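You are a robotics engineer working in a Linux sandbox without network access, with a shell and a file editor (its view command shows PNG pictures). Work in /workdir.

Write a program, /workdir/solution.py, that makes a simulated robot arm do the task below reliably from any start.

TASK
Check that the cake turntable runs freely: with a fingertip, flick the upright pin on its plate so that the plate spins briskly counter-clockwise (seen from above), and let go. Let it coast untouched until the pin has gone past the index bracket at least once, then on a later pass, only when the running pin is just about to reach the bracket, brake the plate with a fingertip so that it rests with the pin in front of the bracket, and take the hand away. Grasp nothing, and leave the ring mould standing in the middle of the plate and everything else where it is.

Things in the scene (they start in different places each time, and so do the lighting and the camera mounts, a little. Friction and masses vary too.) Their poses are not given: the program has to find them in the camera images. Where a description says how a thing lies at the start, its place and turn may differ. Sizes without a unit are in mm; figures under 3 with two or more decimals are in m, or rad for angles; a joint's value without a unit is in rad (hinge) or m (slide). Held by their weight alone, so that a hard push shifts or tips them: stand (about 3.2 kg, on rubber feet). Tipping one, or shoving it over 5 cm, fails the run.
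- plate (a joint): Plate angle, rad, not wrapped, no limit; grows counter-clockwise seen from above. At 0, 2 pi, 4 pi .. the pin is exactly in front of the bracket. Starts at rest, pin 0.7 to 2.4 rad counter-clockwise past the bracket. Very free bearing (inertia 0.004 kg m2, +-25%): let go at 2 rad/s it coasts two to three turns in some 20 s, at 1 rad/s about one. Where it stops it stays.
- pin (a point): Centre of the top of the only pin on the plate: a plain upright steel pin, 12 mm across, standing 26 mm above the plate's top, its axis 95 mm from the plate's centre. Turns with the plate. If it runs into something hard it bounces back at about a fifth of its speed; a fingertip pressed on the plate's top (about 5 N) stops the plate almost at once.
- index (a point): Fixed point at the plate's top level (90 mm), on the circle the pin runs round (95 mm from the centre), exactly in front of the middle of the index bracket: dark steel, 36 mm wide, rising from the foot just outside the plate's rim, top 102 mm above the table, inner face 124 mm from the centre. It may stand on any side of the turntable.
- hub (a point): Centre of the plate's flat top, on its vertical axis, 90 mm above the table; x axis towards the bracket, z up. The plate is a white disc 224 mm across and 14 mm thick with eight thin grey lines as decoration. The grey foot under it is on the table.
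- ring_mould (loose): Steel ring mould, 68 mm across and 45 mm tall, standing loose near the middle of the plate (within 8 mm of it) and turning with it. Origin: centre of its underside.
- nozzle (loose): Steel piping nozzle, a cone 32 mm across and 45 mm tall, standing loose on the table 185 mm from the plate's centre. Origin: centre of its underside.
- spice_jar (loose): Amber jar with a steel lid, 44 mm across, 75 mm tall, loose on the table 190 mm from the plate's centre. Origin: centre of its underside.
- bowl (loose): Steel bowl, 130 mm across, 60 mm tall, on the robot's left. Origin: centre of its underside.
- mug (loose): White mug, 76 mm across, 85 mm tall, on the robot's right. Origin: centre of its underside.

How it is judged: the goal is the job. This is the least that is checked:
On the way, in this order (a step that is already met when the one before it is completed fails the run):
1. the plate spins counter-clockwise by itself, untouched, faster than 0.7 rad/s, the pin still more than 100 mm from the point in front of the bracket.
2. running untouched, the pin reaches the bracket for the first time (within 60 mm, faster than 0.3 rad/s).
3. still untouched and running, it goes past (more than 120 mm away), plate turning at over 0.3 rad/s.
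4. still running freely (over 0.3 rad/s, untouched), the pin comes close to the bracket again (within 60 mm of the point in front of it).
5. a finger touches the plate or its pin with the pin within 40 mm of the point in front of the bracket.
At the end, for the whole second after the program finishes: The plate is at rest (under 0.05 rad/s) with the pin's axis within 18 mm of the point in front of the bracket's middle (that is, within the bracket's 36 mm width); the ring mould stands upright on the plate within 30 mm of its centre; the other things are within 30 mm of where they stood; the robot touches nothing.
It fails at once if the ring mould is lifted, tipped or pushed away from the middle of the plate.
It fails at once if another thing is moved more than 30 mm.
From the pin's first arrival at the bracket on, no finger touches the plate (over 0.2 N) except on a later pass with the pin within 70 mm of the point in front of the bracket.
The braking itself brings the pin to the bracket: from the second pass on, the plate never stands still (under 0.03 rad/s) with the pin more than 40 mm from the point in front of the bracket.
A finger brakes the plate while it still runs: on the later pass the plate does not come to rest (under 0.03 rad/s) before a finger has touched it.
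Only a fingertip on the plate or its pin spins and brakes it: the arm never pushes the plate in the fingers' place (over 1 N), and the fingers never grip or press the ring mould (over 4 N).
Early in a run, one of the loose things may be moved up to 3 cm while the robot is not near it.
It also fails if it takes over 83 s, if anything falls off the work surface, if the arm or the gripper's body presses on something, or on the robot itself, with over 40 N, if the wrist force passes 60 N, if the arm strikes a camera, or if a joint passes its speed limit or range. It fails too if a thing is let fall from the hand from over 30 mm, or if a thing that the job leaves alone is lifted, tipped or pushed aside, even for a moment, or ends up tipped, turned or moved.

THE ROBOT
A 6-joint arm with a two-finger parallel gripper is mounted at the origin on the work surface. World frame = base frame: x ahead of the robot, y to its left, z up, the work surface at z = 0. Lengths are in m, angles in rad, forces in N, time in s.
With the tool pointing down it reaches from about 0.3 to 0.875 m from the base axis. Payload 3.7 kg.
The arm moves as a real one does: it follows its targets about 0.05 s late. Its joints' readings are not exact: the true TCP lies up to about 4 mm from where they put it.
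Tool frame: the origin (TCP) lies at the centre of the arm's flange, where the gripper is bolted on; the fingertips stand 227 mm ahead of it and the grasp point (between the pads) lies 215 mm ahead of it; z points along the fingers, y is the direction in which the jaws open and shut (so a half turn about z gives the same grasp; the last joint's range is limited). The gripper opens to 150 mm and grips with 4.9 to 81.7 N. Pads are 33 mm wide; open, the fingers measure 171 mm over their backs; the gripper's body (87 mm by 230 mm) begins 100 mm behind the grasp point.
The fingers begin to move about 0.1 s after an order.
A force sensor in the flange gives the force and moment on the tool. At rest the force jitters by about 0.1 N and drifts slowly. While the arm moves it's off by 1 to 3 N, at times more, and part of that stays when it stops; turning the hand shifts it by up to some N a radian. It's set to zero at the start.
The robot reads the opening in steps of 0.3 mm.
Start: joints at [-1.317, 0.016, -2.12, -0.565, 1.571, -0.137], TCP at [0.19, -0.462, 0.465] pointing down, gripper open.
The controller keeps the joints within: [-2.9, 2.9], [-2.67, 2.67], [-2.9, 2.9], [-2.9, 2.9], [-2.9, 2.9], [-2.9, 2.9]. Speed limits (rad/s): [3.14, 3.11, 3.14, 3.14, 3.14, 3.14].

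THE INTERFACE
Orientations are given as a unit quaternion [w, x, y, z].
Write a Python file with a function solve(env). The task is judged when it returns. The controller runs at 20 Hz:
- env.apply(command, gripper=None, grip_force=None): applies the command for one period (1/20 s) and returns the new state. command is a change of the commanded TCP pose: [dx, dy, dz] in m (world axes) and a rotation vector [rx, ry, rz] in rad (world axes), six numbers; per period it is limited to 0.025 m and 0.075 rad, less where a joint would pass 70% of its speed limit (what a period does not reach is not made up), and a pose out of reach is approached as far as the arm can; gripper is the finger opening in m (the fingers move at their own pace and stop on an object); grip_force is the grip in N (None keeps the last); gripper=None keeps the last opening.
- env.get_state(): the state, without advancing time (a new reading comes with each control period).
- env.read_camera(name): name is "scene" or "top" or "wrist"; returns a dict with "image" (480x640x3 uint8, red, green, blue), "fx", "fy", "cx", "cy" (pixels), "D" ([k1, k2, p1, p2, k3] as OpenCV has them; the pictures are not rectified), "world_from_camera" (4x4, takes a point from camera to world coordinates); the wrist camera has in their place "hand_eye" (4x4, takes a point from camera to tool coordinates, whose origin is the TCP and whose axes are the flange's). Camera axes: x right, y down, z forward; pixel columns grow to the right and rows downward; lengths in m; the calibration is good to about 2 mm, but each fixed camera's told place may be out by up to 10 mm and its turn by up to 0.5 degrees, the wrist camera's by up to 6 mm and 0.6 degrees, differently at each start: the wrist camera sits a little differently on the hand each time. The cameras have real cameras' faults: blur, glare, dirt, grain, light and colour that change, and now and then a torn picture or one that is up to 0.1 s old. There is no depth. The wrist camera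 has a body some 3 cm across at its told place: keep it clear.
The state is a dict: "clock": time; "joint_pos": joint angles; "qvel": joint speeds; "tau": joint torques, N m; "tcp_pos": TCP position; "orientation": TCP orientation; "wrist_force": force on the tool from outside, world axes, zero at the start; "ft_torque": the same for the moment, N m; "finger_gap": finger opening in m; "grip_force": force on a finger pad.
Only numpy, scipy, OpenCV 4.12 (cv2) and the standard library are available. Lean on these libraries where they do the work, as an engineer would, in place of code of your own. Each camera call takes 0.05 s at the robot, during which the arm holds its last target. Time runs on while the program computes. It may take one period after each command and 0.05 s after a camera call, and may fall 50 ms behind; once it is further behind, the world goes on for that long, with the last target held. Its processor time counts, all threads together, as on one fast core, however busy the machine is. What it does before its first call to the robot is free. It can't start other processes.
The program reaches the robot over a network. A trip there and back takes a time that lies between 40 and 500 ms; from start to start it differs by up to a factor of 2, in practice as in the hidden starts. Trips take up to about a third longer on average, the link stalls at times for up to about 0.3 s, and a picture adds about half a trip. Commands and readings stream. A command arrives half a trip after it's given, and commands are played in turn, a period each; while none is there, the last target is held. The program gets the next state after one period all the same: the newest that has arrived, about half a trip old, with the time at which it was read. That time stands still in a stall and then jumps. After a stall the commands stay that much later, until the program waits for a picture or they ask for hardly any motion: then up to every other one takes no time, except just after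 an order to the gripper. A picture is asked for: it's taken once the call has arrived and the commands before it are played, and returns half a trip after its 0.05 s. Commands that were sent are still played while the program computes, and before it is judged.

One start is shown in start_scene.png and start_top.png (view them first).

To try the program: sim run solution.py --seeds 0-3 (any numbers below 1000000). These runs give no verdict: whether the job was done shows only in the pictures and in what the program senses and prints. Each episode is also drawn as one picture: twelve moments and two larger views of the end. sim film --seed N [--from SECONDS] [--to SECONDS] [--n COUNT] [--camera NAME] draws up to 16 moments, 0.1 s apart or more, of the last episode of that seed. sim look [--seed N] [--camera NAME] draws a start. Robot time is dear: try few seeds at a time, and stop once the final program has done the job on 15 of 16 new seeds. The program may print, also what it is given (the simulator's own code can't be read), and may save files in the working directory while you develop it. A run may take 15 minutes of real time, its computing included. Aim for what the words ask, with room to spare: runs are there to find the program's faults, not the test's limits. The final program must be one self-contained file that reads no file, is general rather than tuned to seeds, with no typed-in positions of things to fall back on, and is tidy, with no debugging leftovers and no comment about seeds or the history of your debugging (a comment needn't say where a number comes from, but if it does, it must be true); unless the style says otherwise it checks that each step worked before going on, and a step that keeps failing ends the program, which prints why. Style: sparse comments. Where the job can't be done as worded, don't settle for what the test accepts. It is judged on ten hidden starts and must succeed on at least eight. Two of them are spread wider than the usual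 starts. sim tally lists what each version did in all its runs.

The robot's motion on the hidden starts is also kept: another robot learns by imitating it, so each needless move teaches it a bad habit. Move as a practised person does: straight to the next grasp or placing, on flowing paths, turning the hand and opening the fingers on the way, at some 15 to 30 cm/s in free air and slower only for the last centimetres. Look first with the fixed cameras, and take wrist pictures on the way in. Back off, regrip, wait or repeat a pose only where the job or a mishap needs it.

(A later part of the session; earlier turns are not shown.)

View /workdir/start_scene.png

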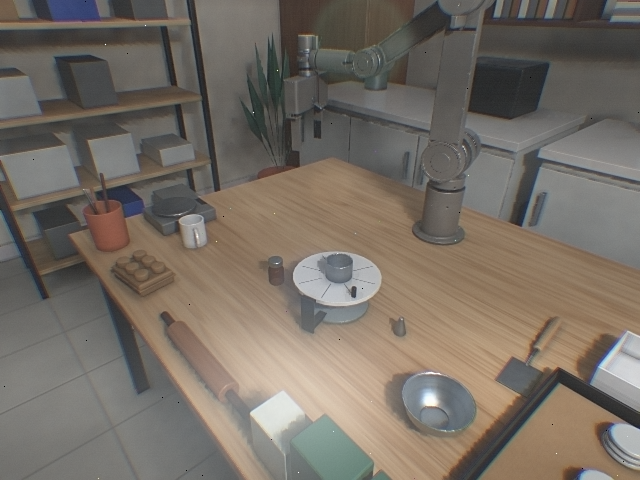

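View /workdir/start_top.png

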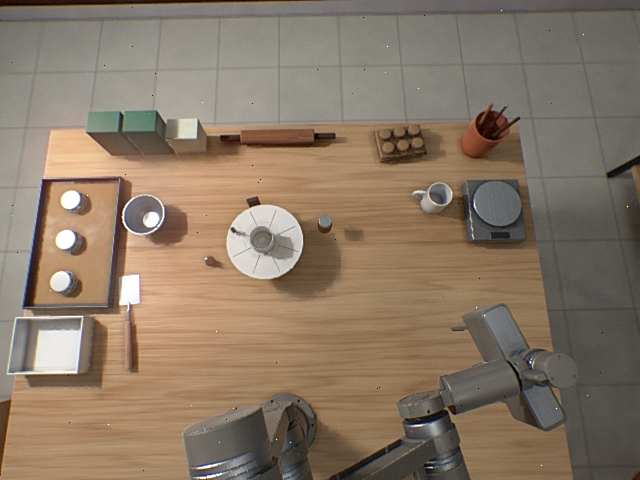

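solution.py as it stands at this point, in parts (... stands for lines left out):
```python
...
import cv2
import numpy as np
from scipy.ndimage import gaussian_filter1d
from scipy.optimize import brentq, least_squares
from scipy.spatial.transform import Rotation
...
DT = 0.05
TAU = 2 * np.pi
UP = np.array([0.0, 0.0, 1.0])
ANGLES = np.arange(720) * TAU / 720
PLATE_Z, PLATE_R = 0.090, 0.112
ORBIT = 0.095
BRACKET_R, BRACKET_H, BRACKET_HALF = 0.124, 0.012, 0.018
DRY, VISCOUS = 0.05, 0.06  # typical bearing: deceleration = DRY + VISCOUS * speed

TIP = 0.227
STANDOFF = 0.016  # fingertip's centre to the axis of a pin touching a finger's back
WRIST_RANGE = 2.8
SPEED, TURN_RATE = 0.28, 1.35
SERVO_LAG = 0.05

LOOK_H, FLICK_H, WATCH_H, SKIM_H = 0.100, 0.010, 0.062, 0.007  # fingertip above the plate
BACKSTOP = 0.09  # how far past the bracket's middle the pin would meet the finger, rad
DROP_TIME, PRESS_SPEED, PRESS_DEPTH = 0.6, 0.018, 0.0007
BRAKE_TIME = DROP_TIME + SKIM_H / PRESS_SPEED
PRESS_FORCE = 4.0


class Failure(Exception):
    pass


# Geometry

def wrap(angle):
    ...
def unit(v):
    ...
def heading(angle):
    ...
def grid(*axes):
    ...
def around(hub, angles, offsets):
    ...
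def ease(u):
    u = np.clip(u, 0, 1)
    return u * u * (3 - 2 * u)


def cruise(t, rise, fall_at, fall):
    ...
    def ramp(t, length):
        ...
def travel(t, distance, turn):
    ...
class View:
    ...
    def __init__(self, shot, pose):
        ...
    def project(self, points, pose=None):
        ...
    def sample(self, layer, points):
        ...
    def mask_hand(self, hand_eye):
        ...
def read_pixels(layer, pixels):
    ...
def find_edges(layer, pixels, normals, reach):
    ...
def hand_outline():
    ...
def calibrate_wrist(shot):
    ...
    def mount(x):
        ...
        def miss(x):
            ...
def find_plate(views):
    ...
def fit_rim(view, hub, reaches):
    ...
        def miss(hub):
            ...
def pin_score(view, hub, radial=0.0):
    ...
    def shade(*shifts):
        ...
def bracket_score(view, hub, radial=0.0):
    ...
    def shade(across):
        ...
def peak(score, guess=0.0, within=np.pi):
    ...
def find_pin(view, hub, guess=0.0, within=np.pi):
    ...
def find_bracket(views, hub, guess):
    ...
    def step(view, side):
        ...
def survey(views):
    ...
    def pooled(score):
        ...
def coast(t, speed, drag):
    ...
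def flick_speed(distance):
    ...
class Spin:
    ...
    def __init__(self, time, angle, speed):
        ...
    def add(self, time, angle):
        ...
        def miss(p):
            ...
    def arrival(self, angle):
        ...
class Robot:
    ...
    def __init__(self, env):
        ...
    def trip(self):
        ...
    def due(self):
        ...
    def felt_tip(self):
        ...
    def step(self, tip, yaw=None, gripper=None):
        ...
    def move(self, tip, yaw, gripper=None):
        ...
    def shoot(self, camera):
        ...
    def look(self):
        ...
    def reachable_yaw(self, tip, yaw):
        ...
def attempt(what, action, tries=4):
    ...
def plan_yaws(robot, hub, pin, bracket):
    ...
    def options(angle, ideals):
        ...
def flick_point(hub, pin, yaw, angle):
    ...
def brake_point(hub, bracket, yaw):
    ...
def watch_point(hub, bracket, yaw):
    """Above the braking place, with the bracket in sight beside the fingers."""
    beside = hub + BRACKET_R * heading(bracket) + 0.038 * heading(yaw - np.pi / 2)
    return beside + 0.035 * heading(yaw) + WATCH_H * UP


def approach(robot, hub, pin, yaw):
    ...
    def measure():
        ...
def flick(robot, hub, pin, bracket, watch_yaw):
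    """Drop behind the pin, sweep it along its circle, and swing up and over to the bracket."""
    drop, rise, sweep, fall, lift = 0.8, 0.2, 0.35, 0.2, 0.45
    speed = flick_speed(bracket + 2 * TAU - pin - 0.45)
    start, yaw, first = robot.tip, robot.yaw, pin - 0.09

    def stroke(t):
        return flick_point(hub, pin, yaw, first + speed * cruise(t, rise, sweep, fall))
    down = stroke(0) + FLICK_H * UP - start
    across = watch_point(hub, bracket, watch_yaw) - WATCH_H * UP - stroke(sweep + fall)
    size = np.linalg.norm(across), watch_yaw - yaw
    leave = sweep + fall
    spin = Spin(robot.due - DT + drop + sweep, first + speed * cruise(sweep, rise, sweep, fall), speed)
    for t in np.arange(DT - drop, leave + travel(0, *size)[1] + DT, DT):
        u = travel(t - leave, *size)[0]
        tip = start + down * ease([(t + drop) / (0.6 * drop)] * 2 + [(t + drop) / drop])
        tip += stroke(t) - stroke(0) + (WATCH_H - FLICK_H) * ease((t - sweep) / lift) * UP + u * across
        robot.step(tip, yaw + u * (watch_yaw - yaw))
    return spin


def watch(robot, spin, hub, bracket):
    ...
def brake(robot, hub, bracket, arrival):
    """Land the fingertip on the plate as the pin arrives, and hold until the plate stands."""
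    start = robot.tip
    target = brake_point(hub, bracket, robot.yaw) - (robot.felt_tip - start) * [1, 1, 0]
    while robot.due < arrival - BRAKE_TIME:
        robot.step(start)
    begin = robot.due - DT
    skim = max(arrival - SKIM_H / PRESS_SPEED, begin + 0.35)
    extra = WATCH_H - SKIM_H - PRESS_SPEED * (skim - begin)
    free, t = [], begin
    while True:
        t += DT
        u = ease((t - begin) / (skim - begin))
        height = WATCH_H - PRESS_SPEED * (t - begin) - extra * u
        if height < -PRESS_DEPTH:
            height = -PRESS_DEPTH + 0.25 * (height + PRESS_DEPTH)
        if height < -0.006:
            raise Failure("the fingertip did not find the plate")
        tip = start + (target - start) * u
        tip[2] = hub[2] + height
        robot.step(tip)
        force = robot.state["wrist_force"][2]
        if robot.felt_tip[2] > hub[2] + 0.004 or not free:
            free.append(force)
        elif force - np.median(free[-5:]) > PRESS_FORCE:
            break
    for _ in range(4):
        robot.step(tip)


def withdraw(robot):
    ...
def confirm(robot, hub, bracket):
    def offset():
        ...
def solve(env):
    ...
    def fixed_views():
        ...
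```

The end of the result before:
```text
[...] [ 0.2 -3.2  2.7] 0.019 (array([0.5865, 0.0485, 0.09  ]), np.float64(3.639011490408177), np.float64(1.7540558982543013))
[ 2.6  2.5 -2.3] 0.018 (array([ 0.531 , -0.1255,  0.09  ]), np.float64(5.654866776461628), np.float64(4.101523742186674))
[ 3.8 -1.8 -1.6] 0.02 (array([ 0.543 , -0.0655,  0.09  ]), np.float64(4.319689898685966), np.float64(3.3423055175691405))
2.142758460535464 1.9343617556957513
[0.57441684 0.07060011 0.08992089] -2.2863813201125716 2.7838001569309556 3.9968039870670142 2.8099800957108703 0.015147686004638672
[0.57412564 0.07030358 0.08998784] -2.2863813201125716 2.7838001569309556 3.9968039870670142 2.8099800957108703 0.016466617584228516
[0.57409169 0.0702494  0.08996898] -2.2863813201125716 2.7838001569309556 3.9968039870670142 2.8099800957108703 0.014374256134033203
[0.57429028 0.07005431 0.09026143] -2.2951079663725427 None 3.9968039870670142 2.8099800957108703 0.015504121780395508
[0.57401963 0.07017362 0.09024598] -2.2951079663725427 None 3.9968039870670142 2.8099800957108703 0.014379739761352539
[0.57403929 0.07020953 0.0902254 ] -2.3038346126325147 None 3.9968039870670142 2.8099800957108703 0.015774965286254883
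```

```bash
cd /workdir; sed -i 's/tip\[2\] = hub\[2\] + height/tip[2] = level + height/; s/robot.felt_tip\[2\] > hub\[2\] + 0.004/robot.felt_tip[2] > level + 0.004/; s/^    start = robot.tip\n    target/XX/' solution.py
python3 - <<'E'
s=open('solution.py').read()
s=s.replace("""    start = robot.tip
    target =""","""    start, level = robot.tip, hub[2] + TOUCH_BIAS
    target =""")
s=s.replace("extra = WATCH_H - SKIM_H - PRESS","extra = start[2] - level - SKIM_H - PRESS").replace("height = WATCH_H - PRESS","height = start[2] - level - PRESS")
s=s.replace("PRESS_FORCE = 4.0\n","PRESS_FORCE = 4.0\nTOUCH_BIAS = 0.001\n")
open('solution.py','w').write(s)
E
cat > go.sh <<'E'
cat solution.py rec.py > dev.py; sim run dev.py --seeds $1
E
cat > an.py <<'E'
from solution import *
import pickle,sys
def load(f): return pickle.load(open(f,'rb'))
def view(ev,he):
    n,c,st=ev
    T=np.eye(4);T[:3,:3]=Rotation.from_quat(st['orientation'],scalar_first=True).as_matrix();T[:3,3]=st['tcp_pos']
    v=View(c,T@he);v.mask_hand(he);return v
if __name__=='__main__':
    R=load(sys.argv[1]);D=R['dbg'];E=R['ev']
    tcp=R['s0']['tcp_pos']+np.cumsum([e[1][:3] if e[0]=='a' else np.zeros(3) for e in E],0)
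    print(D['survey']['ret'],D['plan_yaws']['ret'],D['approach']['ret'],D['watch'].get('ret'),D['watch']['trip'])
    hub=D['approach']['ret'][0];prev=None
    for k in('flick','brake','withdraw'):
        print(k)
        for i in range(D[k]['i0'],min(D[k]['i1'],D[k]['i0']+40)):
            st=E[i][2];p=st['tcp_pos'];v=np.linalg.norm((p-E[i-1][2]['tcp_pos'])[:2])/max(st['clock']-E[i-1][2]['clock'],1e-9)
            print('%.3f cmdz %.1f z %.1f r %.1f v %.3f cmdv %.3f'%(st['clock'],(tcp[i][2]-TIP)*1e3,(p[2]-TIP)*1e3,np.linalg.norm((p-hub)[:2])*1e3,v,np.linalg.norm(E[i][1][:2])/DT),st['wrist_force'].round(1))
    S=D['flick']['ret'];P=S['params'];print(P,S['start'],S['time'])
    for t,a in S['sightings']: print('%.2f %.3f'%(t,wrap(P[0]+coast(t,*P[1:])[0]-a)),end=' | ')
E
bash go.sh 1; python3 an.py $(ls -t d/r*.pkl|head -1)
```

```text
seed 1: ran (13.12 s, 0.09 s of it while the program computed)
  peaks (forces smoothed over 0.04 s; joint_speed as a share of its limit): {'wrist_N': 32.67, 'joint_speed': 0.39}
  printed:
    flicked to 2.33 rad/s; braking on pass 2 at 1.45 rad/s
    done: the pin rests +1.7 mm from the bracket's middle
    d/r92161559.pkl
seed 1 drawn, picture: /workdir/pics/film_15_1.png
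1 run
(array([0.5745, 0.0785, 0.09  ]), np.float64(3.9968039870670142), np.float64(2.8099800957108703)) (np.float64(-2.0363813201125716), np.float64(-0.3316125578789233)) (array([0.57578578, 0.07054199, 0.09086251]), np.float64(3.9968039870670142)) (array([0.57415508, 0.07018001, 0.09023641]), np.float64(2.7838001569309556), np.float64(10.311584481705736)) 0.05276666666666673
flick
3.275 cmdz 189.0 z 190.5 r 82.3 v 0.003 cmdv 0.016 [-4.  -0.4 -0.1]
3.325 cmdz 186.2 z 190.6 r 82.3 v 0.004 cmdv 0.044 [-4.6  0.1 -0.1]
3.375 cmdz 181.8 z 190.8 r 82.6 v 0.017 cmdv 0.065 [-4.2  0.5  0.9]
3.425 cmdz 176.1 z 189.1 r 83.8 v 0.042 cmdv 0.078 [-3.2  1.1  1.5]
3.475 cmdz 169.3 z 184.9 r 85.9 v 0.061 cmdv 0.084 [-3.1  0.5  1.2]
3.525 cmdz 161.8 z 179.2 r 88.5 v 0.074 cmdv 0.082 [-4.2  0.5  0.5]
3.575 cmdz 153.7 z 172.4 r 91.6 v 0.085 cmdv 0.073 [-3.8  0.   0.7]
3.625 cmdz 145.4 z 164.6 r 94.9 v 0.086 cmdv 0.057 [-3.6 -0.9 -0.8]
3.675 cmdz 137.1 z 156.2 r 97.8 v 0.078 cmdv 0.034 [-4.7 -0.6 -0.6]
3.725 cmdz 129.1 z 147.6 r 100.3 v 0.062 cmdv 0.006 [-3.4 -0.1 -0.6]
3.775 cmdz 121.5 z 139.0 r 101.8 v 0.039 cmdv 0.000 [-4.  -0.5 -0.2]
3.825 cmdz 114.8 z 130.6 r 102.3 v 0.013 cmdv 0.000 [-3.8 -0.9 -0.9]
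3.875 cmdz 109.1 z 122.7 r 102.3 v 0.001 cmdv 0.000 [-4.4 -0.2 -0.5]
3.925 cmdz 104.7 z 115.5 r 102.3 v 0.001 cmdv 0.000 [-4.  -0.4 -0.6]
3.975 cmdz 101.9 z 109.3 r 102.3 v 0.001 cmdv 0.000 [-5.  -0.4 -1.3]
4.025 cmdz 100.9 z 104.4 r 102.2 v 0.000 cmdv 0.000 [-5.3 -0.4 -0.9]
4.075 cmdz 100.9 z 101.1 r 102.3 v 0.000 cmdv 0.011 [-4.   0.4 -1.3]
4.125 cmdz 100.9 z 99.8 r 102.2 v 0.001 cmdv 0.063 [-4.  -0.5 -1.2]
4.175 cmdz 100.9 z 100.0 r 102.0 v 0.006 cmdv 0.135 [-4.5  0.4 -0.8]
4.225 cmdz 100.9 z 101.2 r 101.4 v 0.044 cmdv 0.187 [-5.3  0.6 -0.6]
4.267 cmdz 100.9 z 102.1 r 100.5 v 0.109 cmdv 0.198 [-5.5  0.8  0.3]
4.325 cmdz 100.9 z 102.7 r 98.6 v 0.174 cmdv 0.198 [-6.  -0.2 -0.6]
4.375 cmdz 100.9 z 103.2 r 97.0 v 0.211 cmdv 0.198 [-4.2 -0.9  1. ]
4.425 cmdz 102.6 z 103.5 r 95.4 v 0.213 cmdv 0.187 [-4.5 -2.5  0.9]
4.475 cmdz 107.4 z 103.5 r 94.0 v 0.205 cmdv 0.135 [-4.2 -1.4 -0.1]
4.525 cmdz 114.3 z 104.2 r 92.6 v 0.188 cmdv 0.063 [-2.4 -0.4 -1.6]
4.575 cmdz 122.5 z 107.2 r 91.6 v 0.147 cmdv 0.011 [-1.9 -0.6 -0.4]
4.625 cmdz 131.2 z 112.9 r 91.2 v 0.084 cmdv 0.001 [-1.5 -1.2 -1.1]
4.675 cmdz 139.4 z 120.8 r 91.1 v 0.021 cmdv 0.005 [-2.9 -1.2 -1.2]
4.725 cmdz 146.3 z 129.9 r 91.1 v 0.010 cmdv 0.014 [-3.7 -0.7 -0.2]
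4.775 cmdz 151.1 z 139.1 r 91.0 v 0.015 cmdv 0.025 [-3.7 -0.7  0.6]
4.825 cmdz 152.9 z 147.5 r 90.7 v 0.015 cmdv 0.037 [-3.7 -0.2  0.7]
4.875 cmdz 152.9 z 153.7 r 90.1 v 0.022 cmdv 0.050 [-3.1 -0.9  1.7]
4.917 cmdz 152.9 z 156.7 r 89.4 v 0.032 cmdv 0.063 [-4.3 -0.9  0.2]
4.975 cmdz 152.9 z 157.4 r 87.9 v 0.044 cmdv 0.073 [-3.  -1.5  1.2]
5.025 cmdz 152.9 z 155.9 r 86.4 v 0.062 cmdv 0.082 [-2.7 -1.2 -0.2]
5.075 cmdz 152.9 z 154.6 r 84.7 v 0.075 cmdv 0.086 [-3.3 -1.  -0.4]
5.125 cmdz 152.9 z 154.0 r 83.0 v 0.083 cmdv 0.087 [-1.5 -1.3  0.5]
5.175 cmdz 152.9 z 153.8 r 81.3 v 0.087 cmdv 0.087 [-2.3 -1.6 -0.1]
5.217 cmdz 152.9 z 153.9 r 80.0 v 0.089 cmdv 0.087 [-1.5  0.1 -0.3]
brake
9.058 cmdz 152.9 z 153.5 r 96.7 v 0.000 cmdv 0.000 [2.6 4.2 0.3]
9.108 cmdz 152.9 z 153.5 r 96.7 v 0.000 cmdv 0.000 [2.8 4.  0.3]
9.158 cmdz 152.9 z 153.5 r 96.7 v 0.000 cmdv 0.000 [2.8 4.1 0.4]
9.208 cmdz 152.9 z 153.5 r 96.7 v 0.000 cmdv 0.000 [2.6 4.1 0.4]
9.258 cmdz 151.1 z 153.5 r 96.7 v 0.000 cmdv 0.006 [2.7 4.2 0.5]
9.308 cmdz 148.0 z 153.7 r 96.8 v 0.001 cmdv 0.016 [2.6 4.4 0.5]
9.358 cmdz 143.6 z 153.3 r 96.7 v 0.006 cmdv 0.024 [2.2 3.4 1.5]
9.400 cmdz 138.4 z 151.5 r 96.5 v 0.013 cmdv 0.030 [1.7 4.1 0.4]
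9.458 cmdz 132.6 z 146.9 r 96.2 v 0.021 cmdv 0.034 [2.3 4.2 0.6]
9.508 cmdz 126.4 z 141.5 r 95.8 v 0.030 cmdv 0.037 [2.  4.3 1.1]
9.558 cmdz 120.3 z 135.2 r 95.4 v 0.034 cmdv 0.037 [2.7 4.4 1. ]
9.608 cmdz 114.3 z 128.6 r 95.0 v 0.037 cmdv 0.035 [1.7 4.2 1. ]
9.658 cmdz 108.9 z 122.0 r 94.6 v 0.038 cmdv 0.032 [2.7 3.6 0.4]
9.708 cmdz 104.3 z 115.6 r 94.2 v 0.036 cmdv 0.026 [2.4 4.8 0.6]
9.758 cmdz 100.7 z 109.8 r 93.9 v 0.033 cmdv 0.018 [2.2 4.  0.3]
9.808 cmdz 98.6 z 104.7 r 93.7 v 0.027 cmdv 0.009 [2.4 3.8 0.6]
9.858 cmdz 97.6 z 100.7 r 93.5 v 0.019 cmdv 0.000 [ 2.4  3.9 -0.8]
9.908 cmdz 96.7 z 98.2 r 93.4 v 0.010 cmdv 0.000 [ 1.6  4.5 -0.7]
9.958 cmdz 95.8 z 97.1 r 93.3 v 0.002 cmdv 0.000 [ 1.9  3.6 -0.6]
10.008 cmdz 94.9 z 97.1 r 93.2 v 0.002 cmdv 0.000 [ 2.2  4.  -0.1]
10.058 cmdz 94.0 z 97.1 r 93.1 v 0.002 cmdv 0.000 [2.5 4.2 0.6]
10.108 cmdz 93.1 z 96.7 r 93.1 v 0.001 cmdv 0.000 [2.1 4.  1. ]
10.158 cmdz 92.2 z 95.8 r 93.1 v 0.000 cmdv 0.000 [2.5 3.6 0.9]
10.208 cmdz 91.3 z 94.7 r 93.2 v 0.001 cmdv 0.000 [2.9 3.7 0.4]
10.258 cmdz 90.5 z 93.6 r 93.2 v 0.001 cmdv 0.000 [2.7 3.9 0.5]
10.308 cmdz 90.3 z 92.5 r 93.2 v 0.000 cmdv 0.000 [2.8 4.1 0.2]
10.358 cmdz 90.1 z 91.8 r 93.2 v 0.000 cmdv 0.000 [-16.3   6.6  29.6]
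10.408 cmdz 90.1 z 91.8 r 93.4 v 0.003 cmdv 0.000 [-17.1   3.7  30.3]
10.458 cmdz 90.1 z 91.8 r 93.5 v 0.002 cmdv 0.000 [-15.2   4.3  27.2]
10.508 cmdz 90.1 z 91.8 r 93.5 v 0.000 cmdv 0.000 [-14.9   4.2  27.1]
10.558 cmdz 90.1 z 91.8 r 93.5 v 0.000 cmdv 0.000 [-15.    4.2  26.9]
withdraw
10.608 cmdz 90.5 z 91.8 r 93.5 v 0.000 cmdv 0.000 [-15.1   4.3  27. ]
10.658 cmdz 90.9 z 91.8 r 93.5 v 0.000 cmdv 0.000 [-15.1   4.3  27.1]
10.708 cmdz 91.3 z 91.9 r 93.5 v 0.000 cmdv 0.000 [-11.8   4.1  20.9]
10.758 cmdz 91.7 z 92.0 r 93.5 v 0.000 cmdv 0.000 [-2.3  3.5 10.7]
10.808 cmdz 92.1 z 92.0 r 93.4 v 0.002 cmdv 0.000 [2.2 4.  4.3]
10.858 cmdz 92.5 z 92.1 r 93.3 v 0.002 cmdv 0.000 [3.8 4.5 1.7]
10.908 cmdz 93.6 z 92.1 r 93.3 v 0.000 cmdv 0.000 [3.5 4.3 0.9]
10.958 cmdz 96.7 z 92.3 r 93.4 v 0.002 cmdv 0.001 [2.8 4.4 0.2]
11.008 cmdz 101.7 z 92.9 r 93.5 v 0.002 cmdv 0.002 [ 2.8  4.1 -0.7]
11.058 cmdz 108.1 z 95.0 r 93.6 v 0.002 cmdv 0.005 [ 2.   4.7 -1.2]
11.108 cmdz 115.6 z 99.4 r 93.6 v 0.002 cmdv 0.009 [ 2.1  4.2 -1.7]
11.158 cmdz 124.1 z 105.8 r 93.6 v 0.004 cmdv 0.014 [ 2.5  4.  -1.1]
11.208 cmdz 133.1 z 113.7 r 93.6 v 0.007 cmdv 0.020 [ 2.2  3.8 -0.7]
11.258 cmdz 142.5 z 122.6 r 93.8 v 0.013 cmdv 0.025 [ 3.1  4.7 -0.4]
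11.308 cmdz 151.8 z 132.1 r 94.0 v 0.018 cmdv 0.031 [ 2.1  5.4 -0.1]
11.358 cmdz 160.8 z 141.9 r 94.3 v 0.025 cmdv 0.035 [ 3.3  4.6 -0.8]
11.408 cmdz 169.3 z 151.6 r 94.8 v 0.030 cmdv 0.037 [ 2.6  4.5 -1.2]
11.458 cmdz 176.8 z 161.1 r 95.3 v 0.034 cmdv 0.037 [2.6 4.2 0.2]
11.508 cmdz 183.2 z 170.0 r 95.9 v 0.037 cmdv 0.034 [ 3.   3.7 -0.8]
11.558 cmdz 188.2 z 178.0 r 96.5 v 0.037 cmdv 0.028 [1.9 4.3 0.3]
11.608 cmdz 191.3 z 184.8 r 97.1 v 0.035 cmdv 0.019 [1.5 4.2 0. ]
11.658 cmdz 192.5 z 190.2 r 97.6 v 0.029 cmdv 0.007 [1.9 3.2 0.5]
[4.44537783 2.33144993 0.9271522 ] 4.428227943609927 4.477766666666667
1.98 -0.032 | 2.11 0.052 | 2.60 -0.005 | 2.72 -0.004 | 2.86 0.002 | 2.98 0.007 | 3.11 0.002 | 3.22 -0.013 | 3.36 0.009 | 4.48 -0.002 |
```

View /workdir/pics/film_15_1.png

```bash
cd /workdir; cat > sh.py <<'E'
from an import *
R=load(sys.argv[1]);D=R['dbg'];E=R['ev'];he=D['approach']['he'];I=[]
hub,b=(D['watch']['ret'][:2] if 'ret' in D['watch'] else D['watch']['args'])
S=D['flick']['ret'];P=S['params']
for i,e in enumerate(E):
    if e[0]=='wrist' and i>=D['approach']['i0']:
        v=view(e,he);im=v.rgb.astype(np.uint8)[:,:,::-1].copy();im[np.isnan(v.level)]//=2
        a=find_pin(v,hub);pr=P[0]+coast(e[2]['clock']-DT-S['time'],*P[1:])[0]
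        for an,off,c in((a,[[.095,0,.026]],(0,0,255)),(pr,[[.095,0,0]],(255,0,0)),(b,[[.124,-.018,.012],[.124,.018,.012]],(0,255,0))):
            if an is not None:
                for q in v.project(around(hub,np.array([an]),off))[0]: cv2.circle(im,tuple(np.round(q).astype(int)),3,c,-1)
        cv2.putText(im,'%.2f %.2f'%(e[2]['clock'],pin_score(v,hub).max()),(110,375),0,.8,(0,255,255),2)
        I.append(cv2.resize(im[:390,100:560],None,fx=.6,fy=.6,interpolation=cv2.INTER_AREA))
I=I[:29]+I[29:][-1:]
while len(I)%6:I.append(I[0]*0)
cv2.imwrite('d/a.png',np.vstack([np.hstack(I[k:k+6]) for k in range(0,len(I),6)]))
E
python3 sh.py $(ls -t d/r*.pkl|head -1)
```

View /workdir/d/a.png

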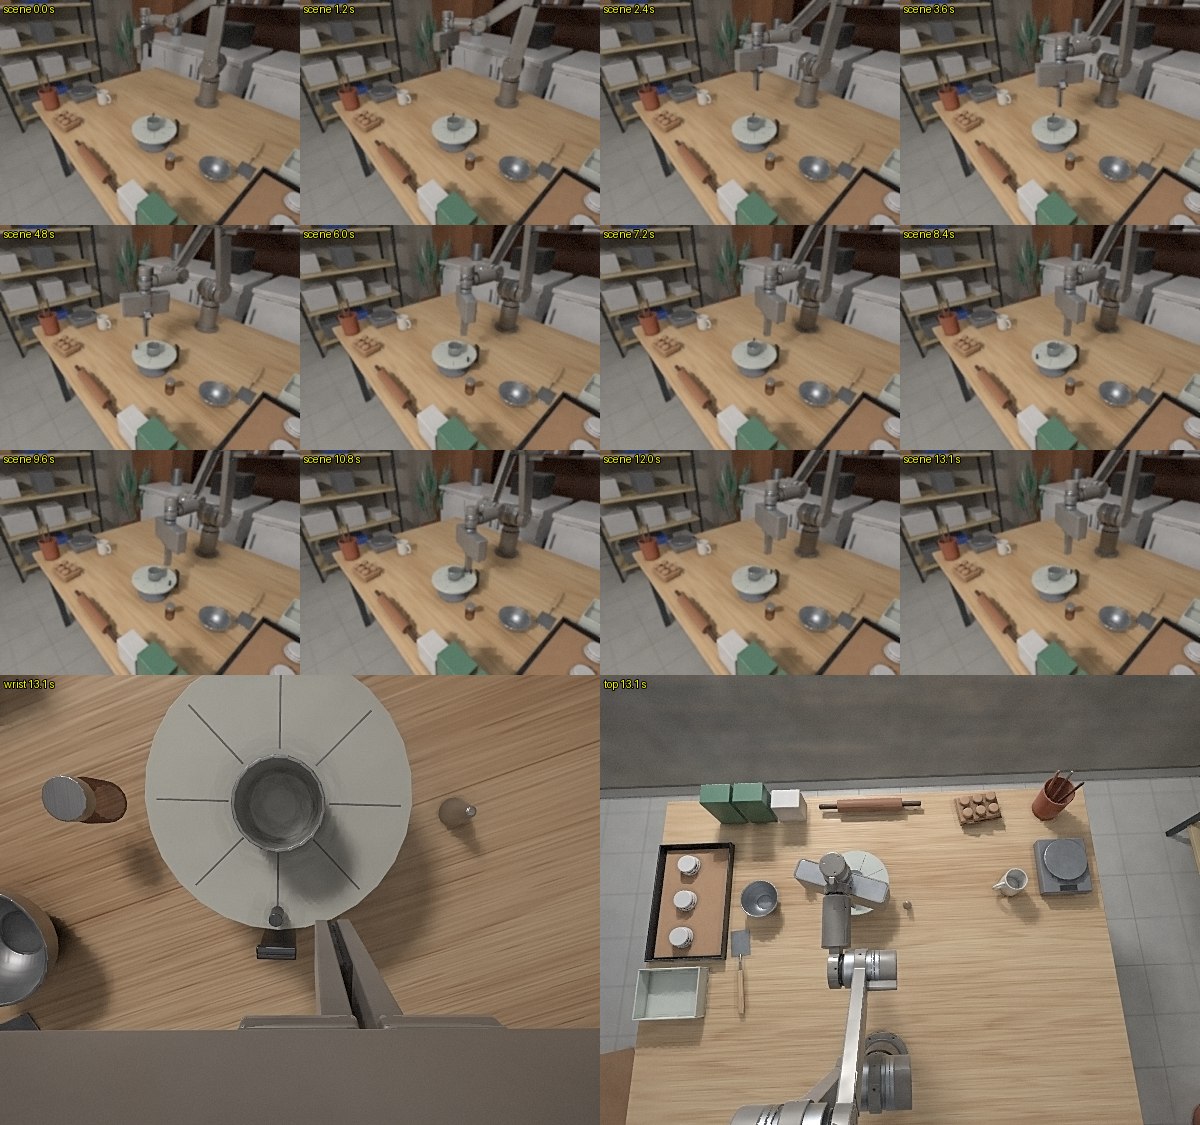

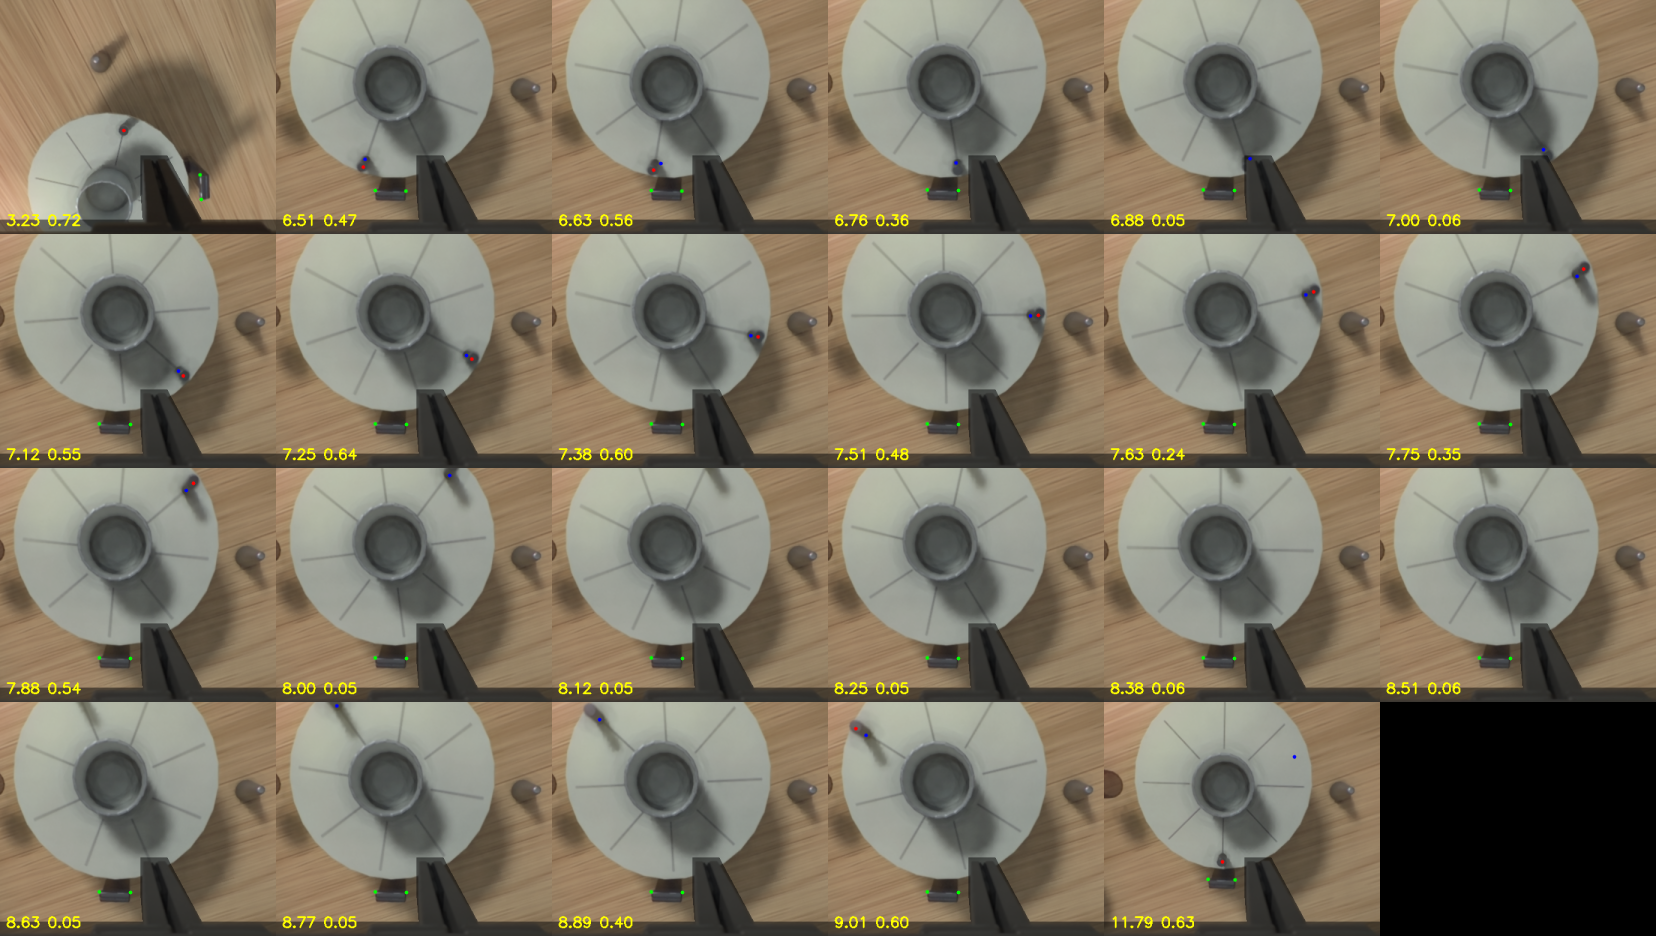

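```bash
cd /workdir; python3 - <<'E'
s=open('solution.py').read()
s=s.replace("0.100, 0.010, 0.062, 0.007","0.100, 0.010, 0.068, 0.006")
s=s.replace("DROP_TIME, PRESS_SPEED, PRESS_DEPTH = 0.6, 0.018, 0.0007","DROP_TIME, PRESS_SPEED, PRESS_DEPTH = 0.75, 0.018, 0.0002")
s=s.replace("TOUCH_BIAS = 0.001","TOUCH_BIAS = 0.0015").replace("PRESS_FORCE = 4.0","PRESS_FORCE = 3.0")
s=s.replace("return u * u * (3 - 2 * u)","return u ** 3 * (10 - 15 * u + 6 * u * u)")
s=s.replace("beside + 0.035 *","beside + 0.048 *")
s=s.replace("first + speed * cruise(t,","first + push * cruise(t,").replace("first + speed * cruise(sweep","first + push * cruise(sweep")
s=s.replace("    start, yaw, first =","    push = speed / FLICK_GAIN\n    start, yaw, first =")
s=s.replace("BACKSTOP =","FLICK_GAIN = 1.1  # the pin springs off a little faster than the finger moves\nBACKSTOP =")
s=s.replace("0.8, 0.2, 0.35, 0.2, 0.45","0.8, 0.2, 0.35, 0.2, 0.55")
open('solution.py','w').write(s)
E
cat > su.py <<'E'
from an import *
import glob,os
fs=sorted(glob.glob('d/r*.pkl'),key=os.path.getmtime)[-int(sys.argv[1]):]
for f in fs:
    R=load(f);D=R['dbg'];E=R['ev'];print(f,end=' ')
    ck=np.array([e[2]['clock'] for e in E]);stalls=[(round(ck[i],1),round(ck[i+1]-ck[i],2)) for i in range(len(E)-1) if ck[i+1]-ck[i]>(0.1 if E[i+1][0]=='a' else .22)]
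    if 'brake' not in D: print('NO BRAKE',stalls);continue
    hub,b,arr=D['watch']['ret'];S=D['flick']['ret'];P=S['params'];h0,p0,b0=D['survey']['ret']
    B=[E[i][2] for i in range(D['brake']['i0'],D['brake']['i1'])];F=np.array([s['wrist_force'][2] for s in B]);F-=np.median(F[:10]);k=np.argmax(F>3)
    Z=np.array([s['tcp_pos'][2]-TIP for s in B]);pin=D['approach']['ret'][1]
    res=np.array([wrap(P[0]+coast(t,*P[1:])[0]-a) for t,a in S['sightings']])
    print('trip %.3f lead %.2f b %.2f db %.3f yaws %s w %.2f/%.2f drag %.2f sup %d/%d of %d sd %.3f | visz %.1f contact-vis %.1f F %.0f late %.2f look-hub %s'%(D['watch']['trip'],pin-b,wrap(b),b-b0,np.round(D['plan_yaws']['ret'],1),P[1],flick_speed(b0+2*TAU-pin-.45),P[2],S['support'],len(res),D['watch']['i1']-D['watch']['i0'],np.median(abs(res)),hub[2]*1e3,(Z[-1]+F[-1]*1.2e-5-hub[2])*1e3,F.max(),B[k]['clock']-arr,((D['approach']['ret'][0]-hub)*1e3).round(1)),np.array(stalls).tolist())
E
bash go.sh 2-7; python3 su.py 7
```

```text
seed 2: ran (13.25 s, 0.08 s of it while the program computed)
  peaks (forces smoothed over 0.04 s; joint_speed as a share of its limit): {'wrist_N': 7.25, 'joint_speed': 0.48}
  printed:
    flicked to 2.14 rad/s; braking on pass 2 at 1.28 rad/s
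    done: the pin rests -1.7 mm from the bracket's middle
    d/r92162358.pkl
seed 3: ran (14.08 s, 0.09 s of it while the program computed)
  peaks (forces smoothed over 0.04 s; joint_speed as a share of its limit): {'wrist_N': 5.53, 'joint_speed': 0.42}
  printed:
    flicked to 2.25 rad/s; braking on pass 2 at 1.43 rad/s
    done: the pin rests +8.3 mm from the bracket's middle
    d/r92162334.pkl
seed 4: ran (12.61 s, 0.07 s of it while the program computed)
  peaks (forces smoothed over 0.04 s; joint_speed as a share of its limit): {'wrist_N': 6.15, 'joint_speed': 0.46}
  printed:
    flicked to 2.34 rad/s; braking on pass 2 at 1.60 rad/s
    done: the pin rests +0.0 mm from the bracket's middle
    d/r92162325.pkl
seed 5: ran (14.33 s, 0.08 s of it while the program computed)
  peaks (forces smoothed over 0.04 s; joint_speed as a share of its limit): {'wrist_N': 6.45, 'joint_speed': 0.45}
  printed:
    flicked to 2.18 rad/s; braking on pass 2 at 1.13 rad/s
    done: the pin rests -4.1 mm from the bracket's middle
    d/r92162359.pkl
seed 6: ran (14.85 s, 0.07 s of it while the program computed)
  peaks (forces smoothed over 0.04 s; joint_speed as a share of its limit): {'wrist_N': 16.0, 'joint_speed': 0.37}
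  printed:
    flicked to 2.00 rad/s; braking on pass 2 at 1.02 rad/s
    done: the pin rests +1.7 mm from the bracket's middle
    d/r92162541.pkl
seed 7: ran (15.78 s, 0.07 s of it while the program computed)
  peaks (forces smoothed over 0.04 s; joint_speed as a share of its limit): {'wrist_N': 9.99, 'joint_speed': 0.45}
  printed:
    flicked to 2.08 rad/s; braking on pass 2 at 1.04 rad/s
    done: the pin rests -1.7 mm from the bracket's middle
    d/r92162537.pkl
seed 2 drawn, picture: /workdir/pics/film_21_2.png
seed 3 drawn, picture: /workdir/pics/film_21_3.png
seed 4 drawn, picture: /workdir/pics/film_21_4.png
seed 5 drawn, picture: /workdir/pics/film_21_5.png
seed 6 drawn, picture: /workdir/pics/film_21_6.png
seed 7 drawn, picture: /workdir/pics/film_21_7.png
6 run
d/r92161559.pkl trip 0.053 lead 1.21 b 2.78 db -0.026 yaws [-2.  -0.3] w 2.33/2.09 drag 0.93 sup 10/10 of 21 sd 0.006 | visz 90.2 contact-vis 1.9 F 30 late 0.05 look-hub [1.6 0.4 0.6] []
d/r92162325.pkl trip 0.050 lead 1.73 b -2.60 db 0.009 yaws [-0.6  0.5] w 2.34/2.02 drag 0.79 sup 13/13 of 21 sd 0.007 | visz 90.1 contact-vis 2.1 F 8 late 0.01 look-hub [-0.5  1.7  0.6] [[4.0, 0.23], [5.8, 0.29]]
d/r92162334.pkl trip 0.081 lead 0.88 b 0.51 db -0.009 yaws [-1.5 -2.6] w 2.25/2.12 drag 0.82 sup 14/14 of 21 sd 0.008 | visz 90.4 contact-vis 2.3 F 4 late 0.01 look-hub [-1.4  1.1 -1.2] [[0.3, 0.25], [11.1, 0.12]]
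d/r92162358.pkl trip 0.050 lead 1.71 b -2.53 db 0.026 yaws [-0.6  0.6] w 2.14/2.02 drag 0.91 sup 18/19 of 28 sd 0.007 | visz 89.8 contact-vis 2.6 F 8 late 0.11 look-hub [-0.4  2.1  0.2] [[9.6, 0.12]]
d/r92162359.pkl trip 0.067 lead 0.79 b -1.34 db 0.000 yaws [-0.3  1.8] w 2.18/2.13 drag 1.00 sup 18/18 of 28 sd 0.003 | visz 89.9 contact-vis 2.2 F 7 late 0.08 look-hub [-0.9  1.7  0.5] [[3.7, 0.12]]
d/r92162537.pkl trip 0.097 lead 1.20 b -1.71 db -0.061 yaws [-0.2  1.5] w 2.08/2.09 drag 1.02 sup 18/18 of 25 sd 0.005 | visz 89.8 contact-vis 2.5 F 8 late 0.27 look-hub [-1.7  1.8  0.9] [[0.3, 0.23], [1.3, 0.19], [3.7, 0.28], [11.4, 0.28], [11.9, 0.12], [14.1, 0.31]]
d/r92162541.pkl trip 0.094 lead 2.34 b -0.78 db 0.017 yaws [1.8 2.3] w 2.00/1.94 drag 1.06 sup 17/17 of 26 sd 0.008 | visz 89.5 contact-vis 3.1 F 13 late 0.07 look-hub [-1.3 -0.1 -0.7] [[0.3, 0.22], [1.0, 0.25], [3.4, 0.37], [10.5, 0.13], [12.2, 0.2], [13.2, 0.29]]
```

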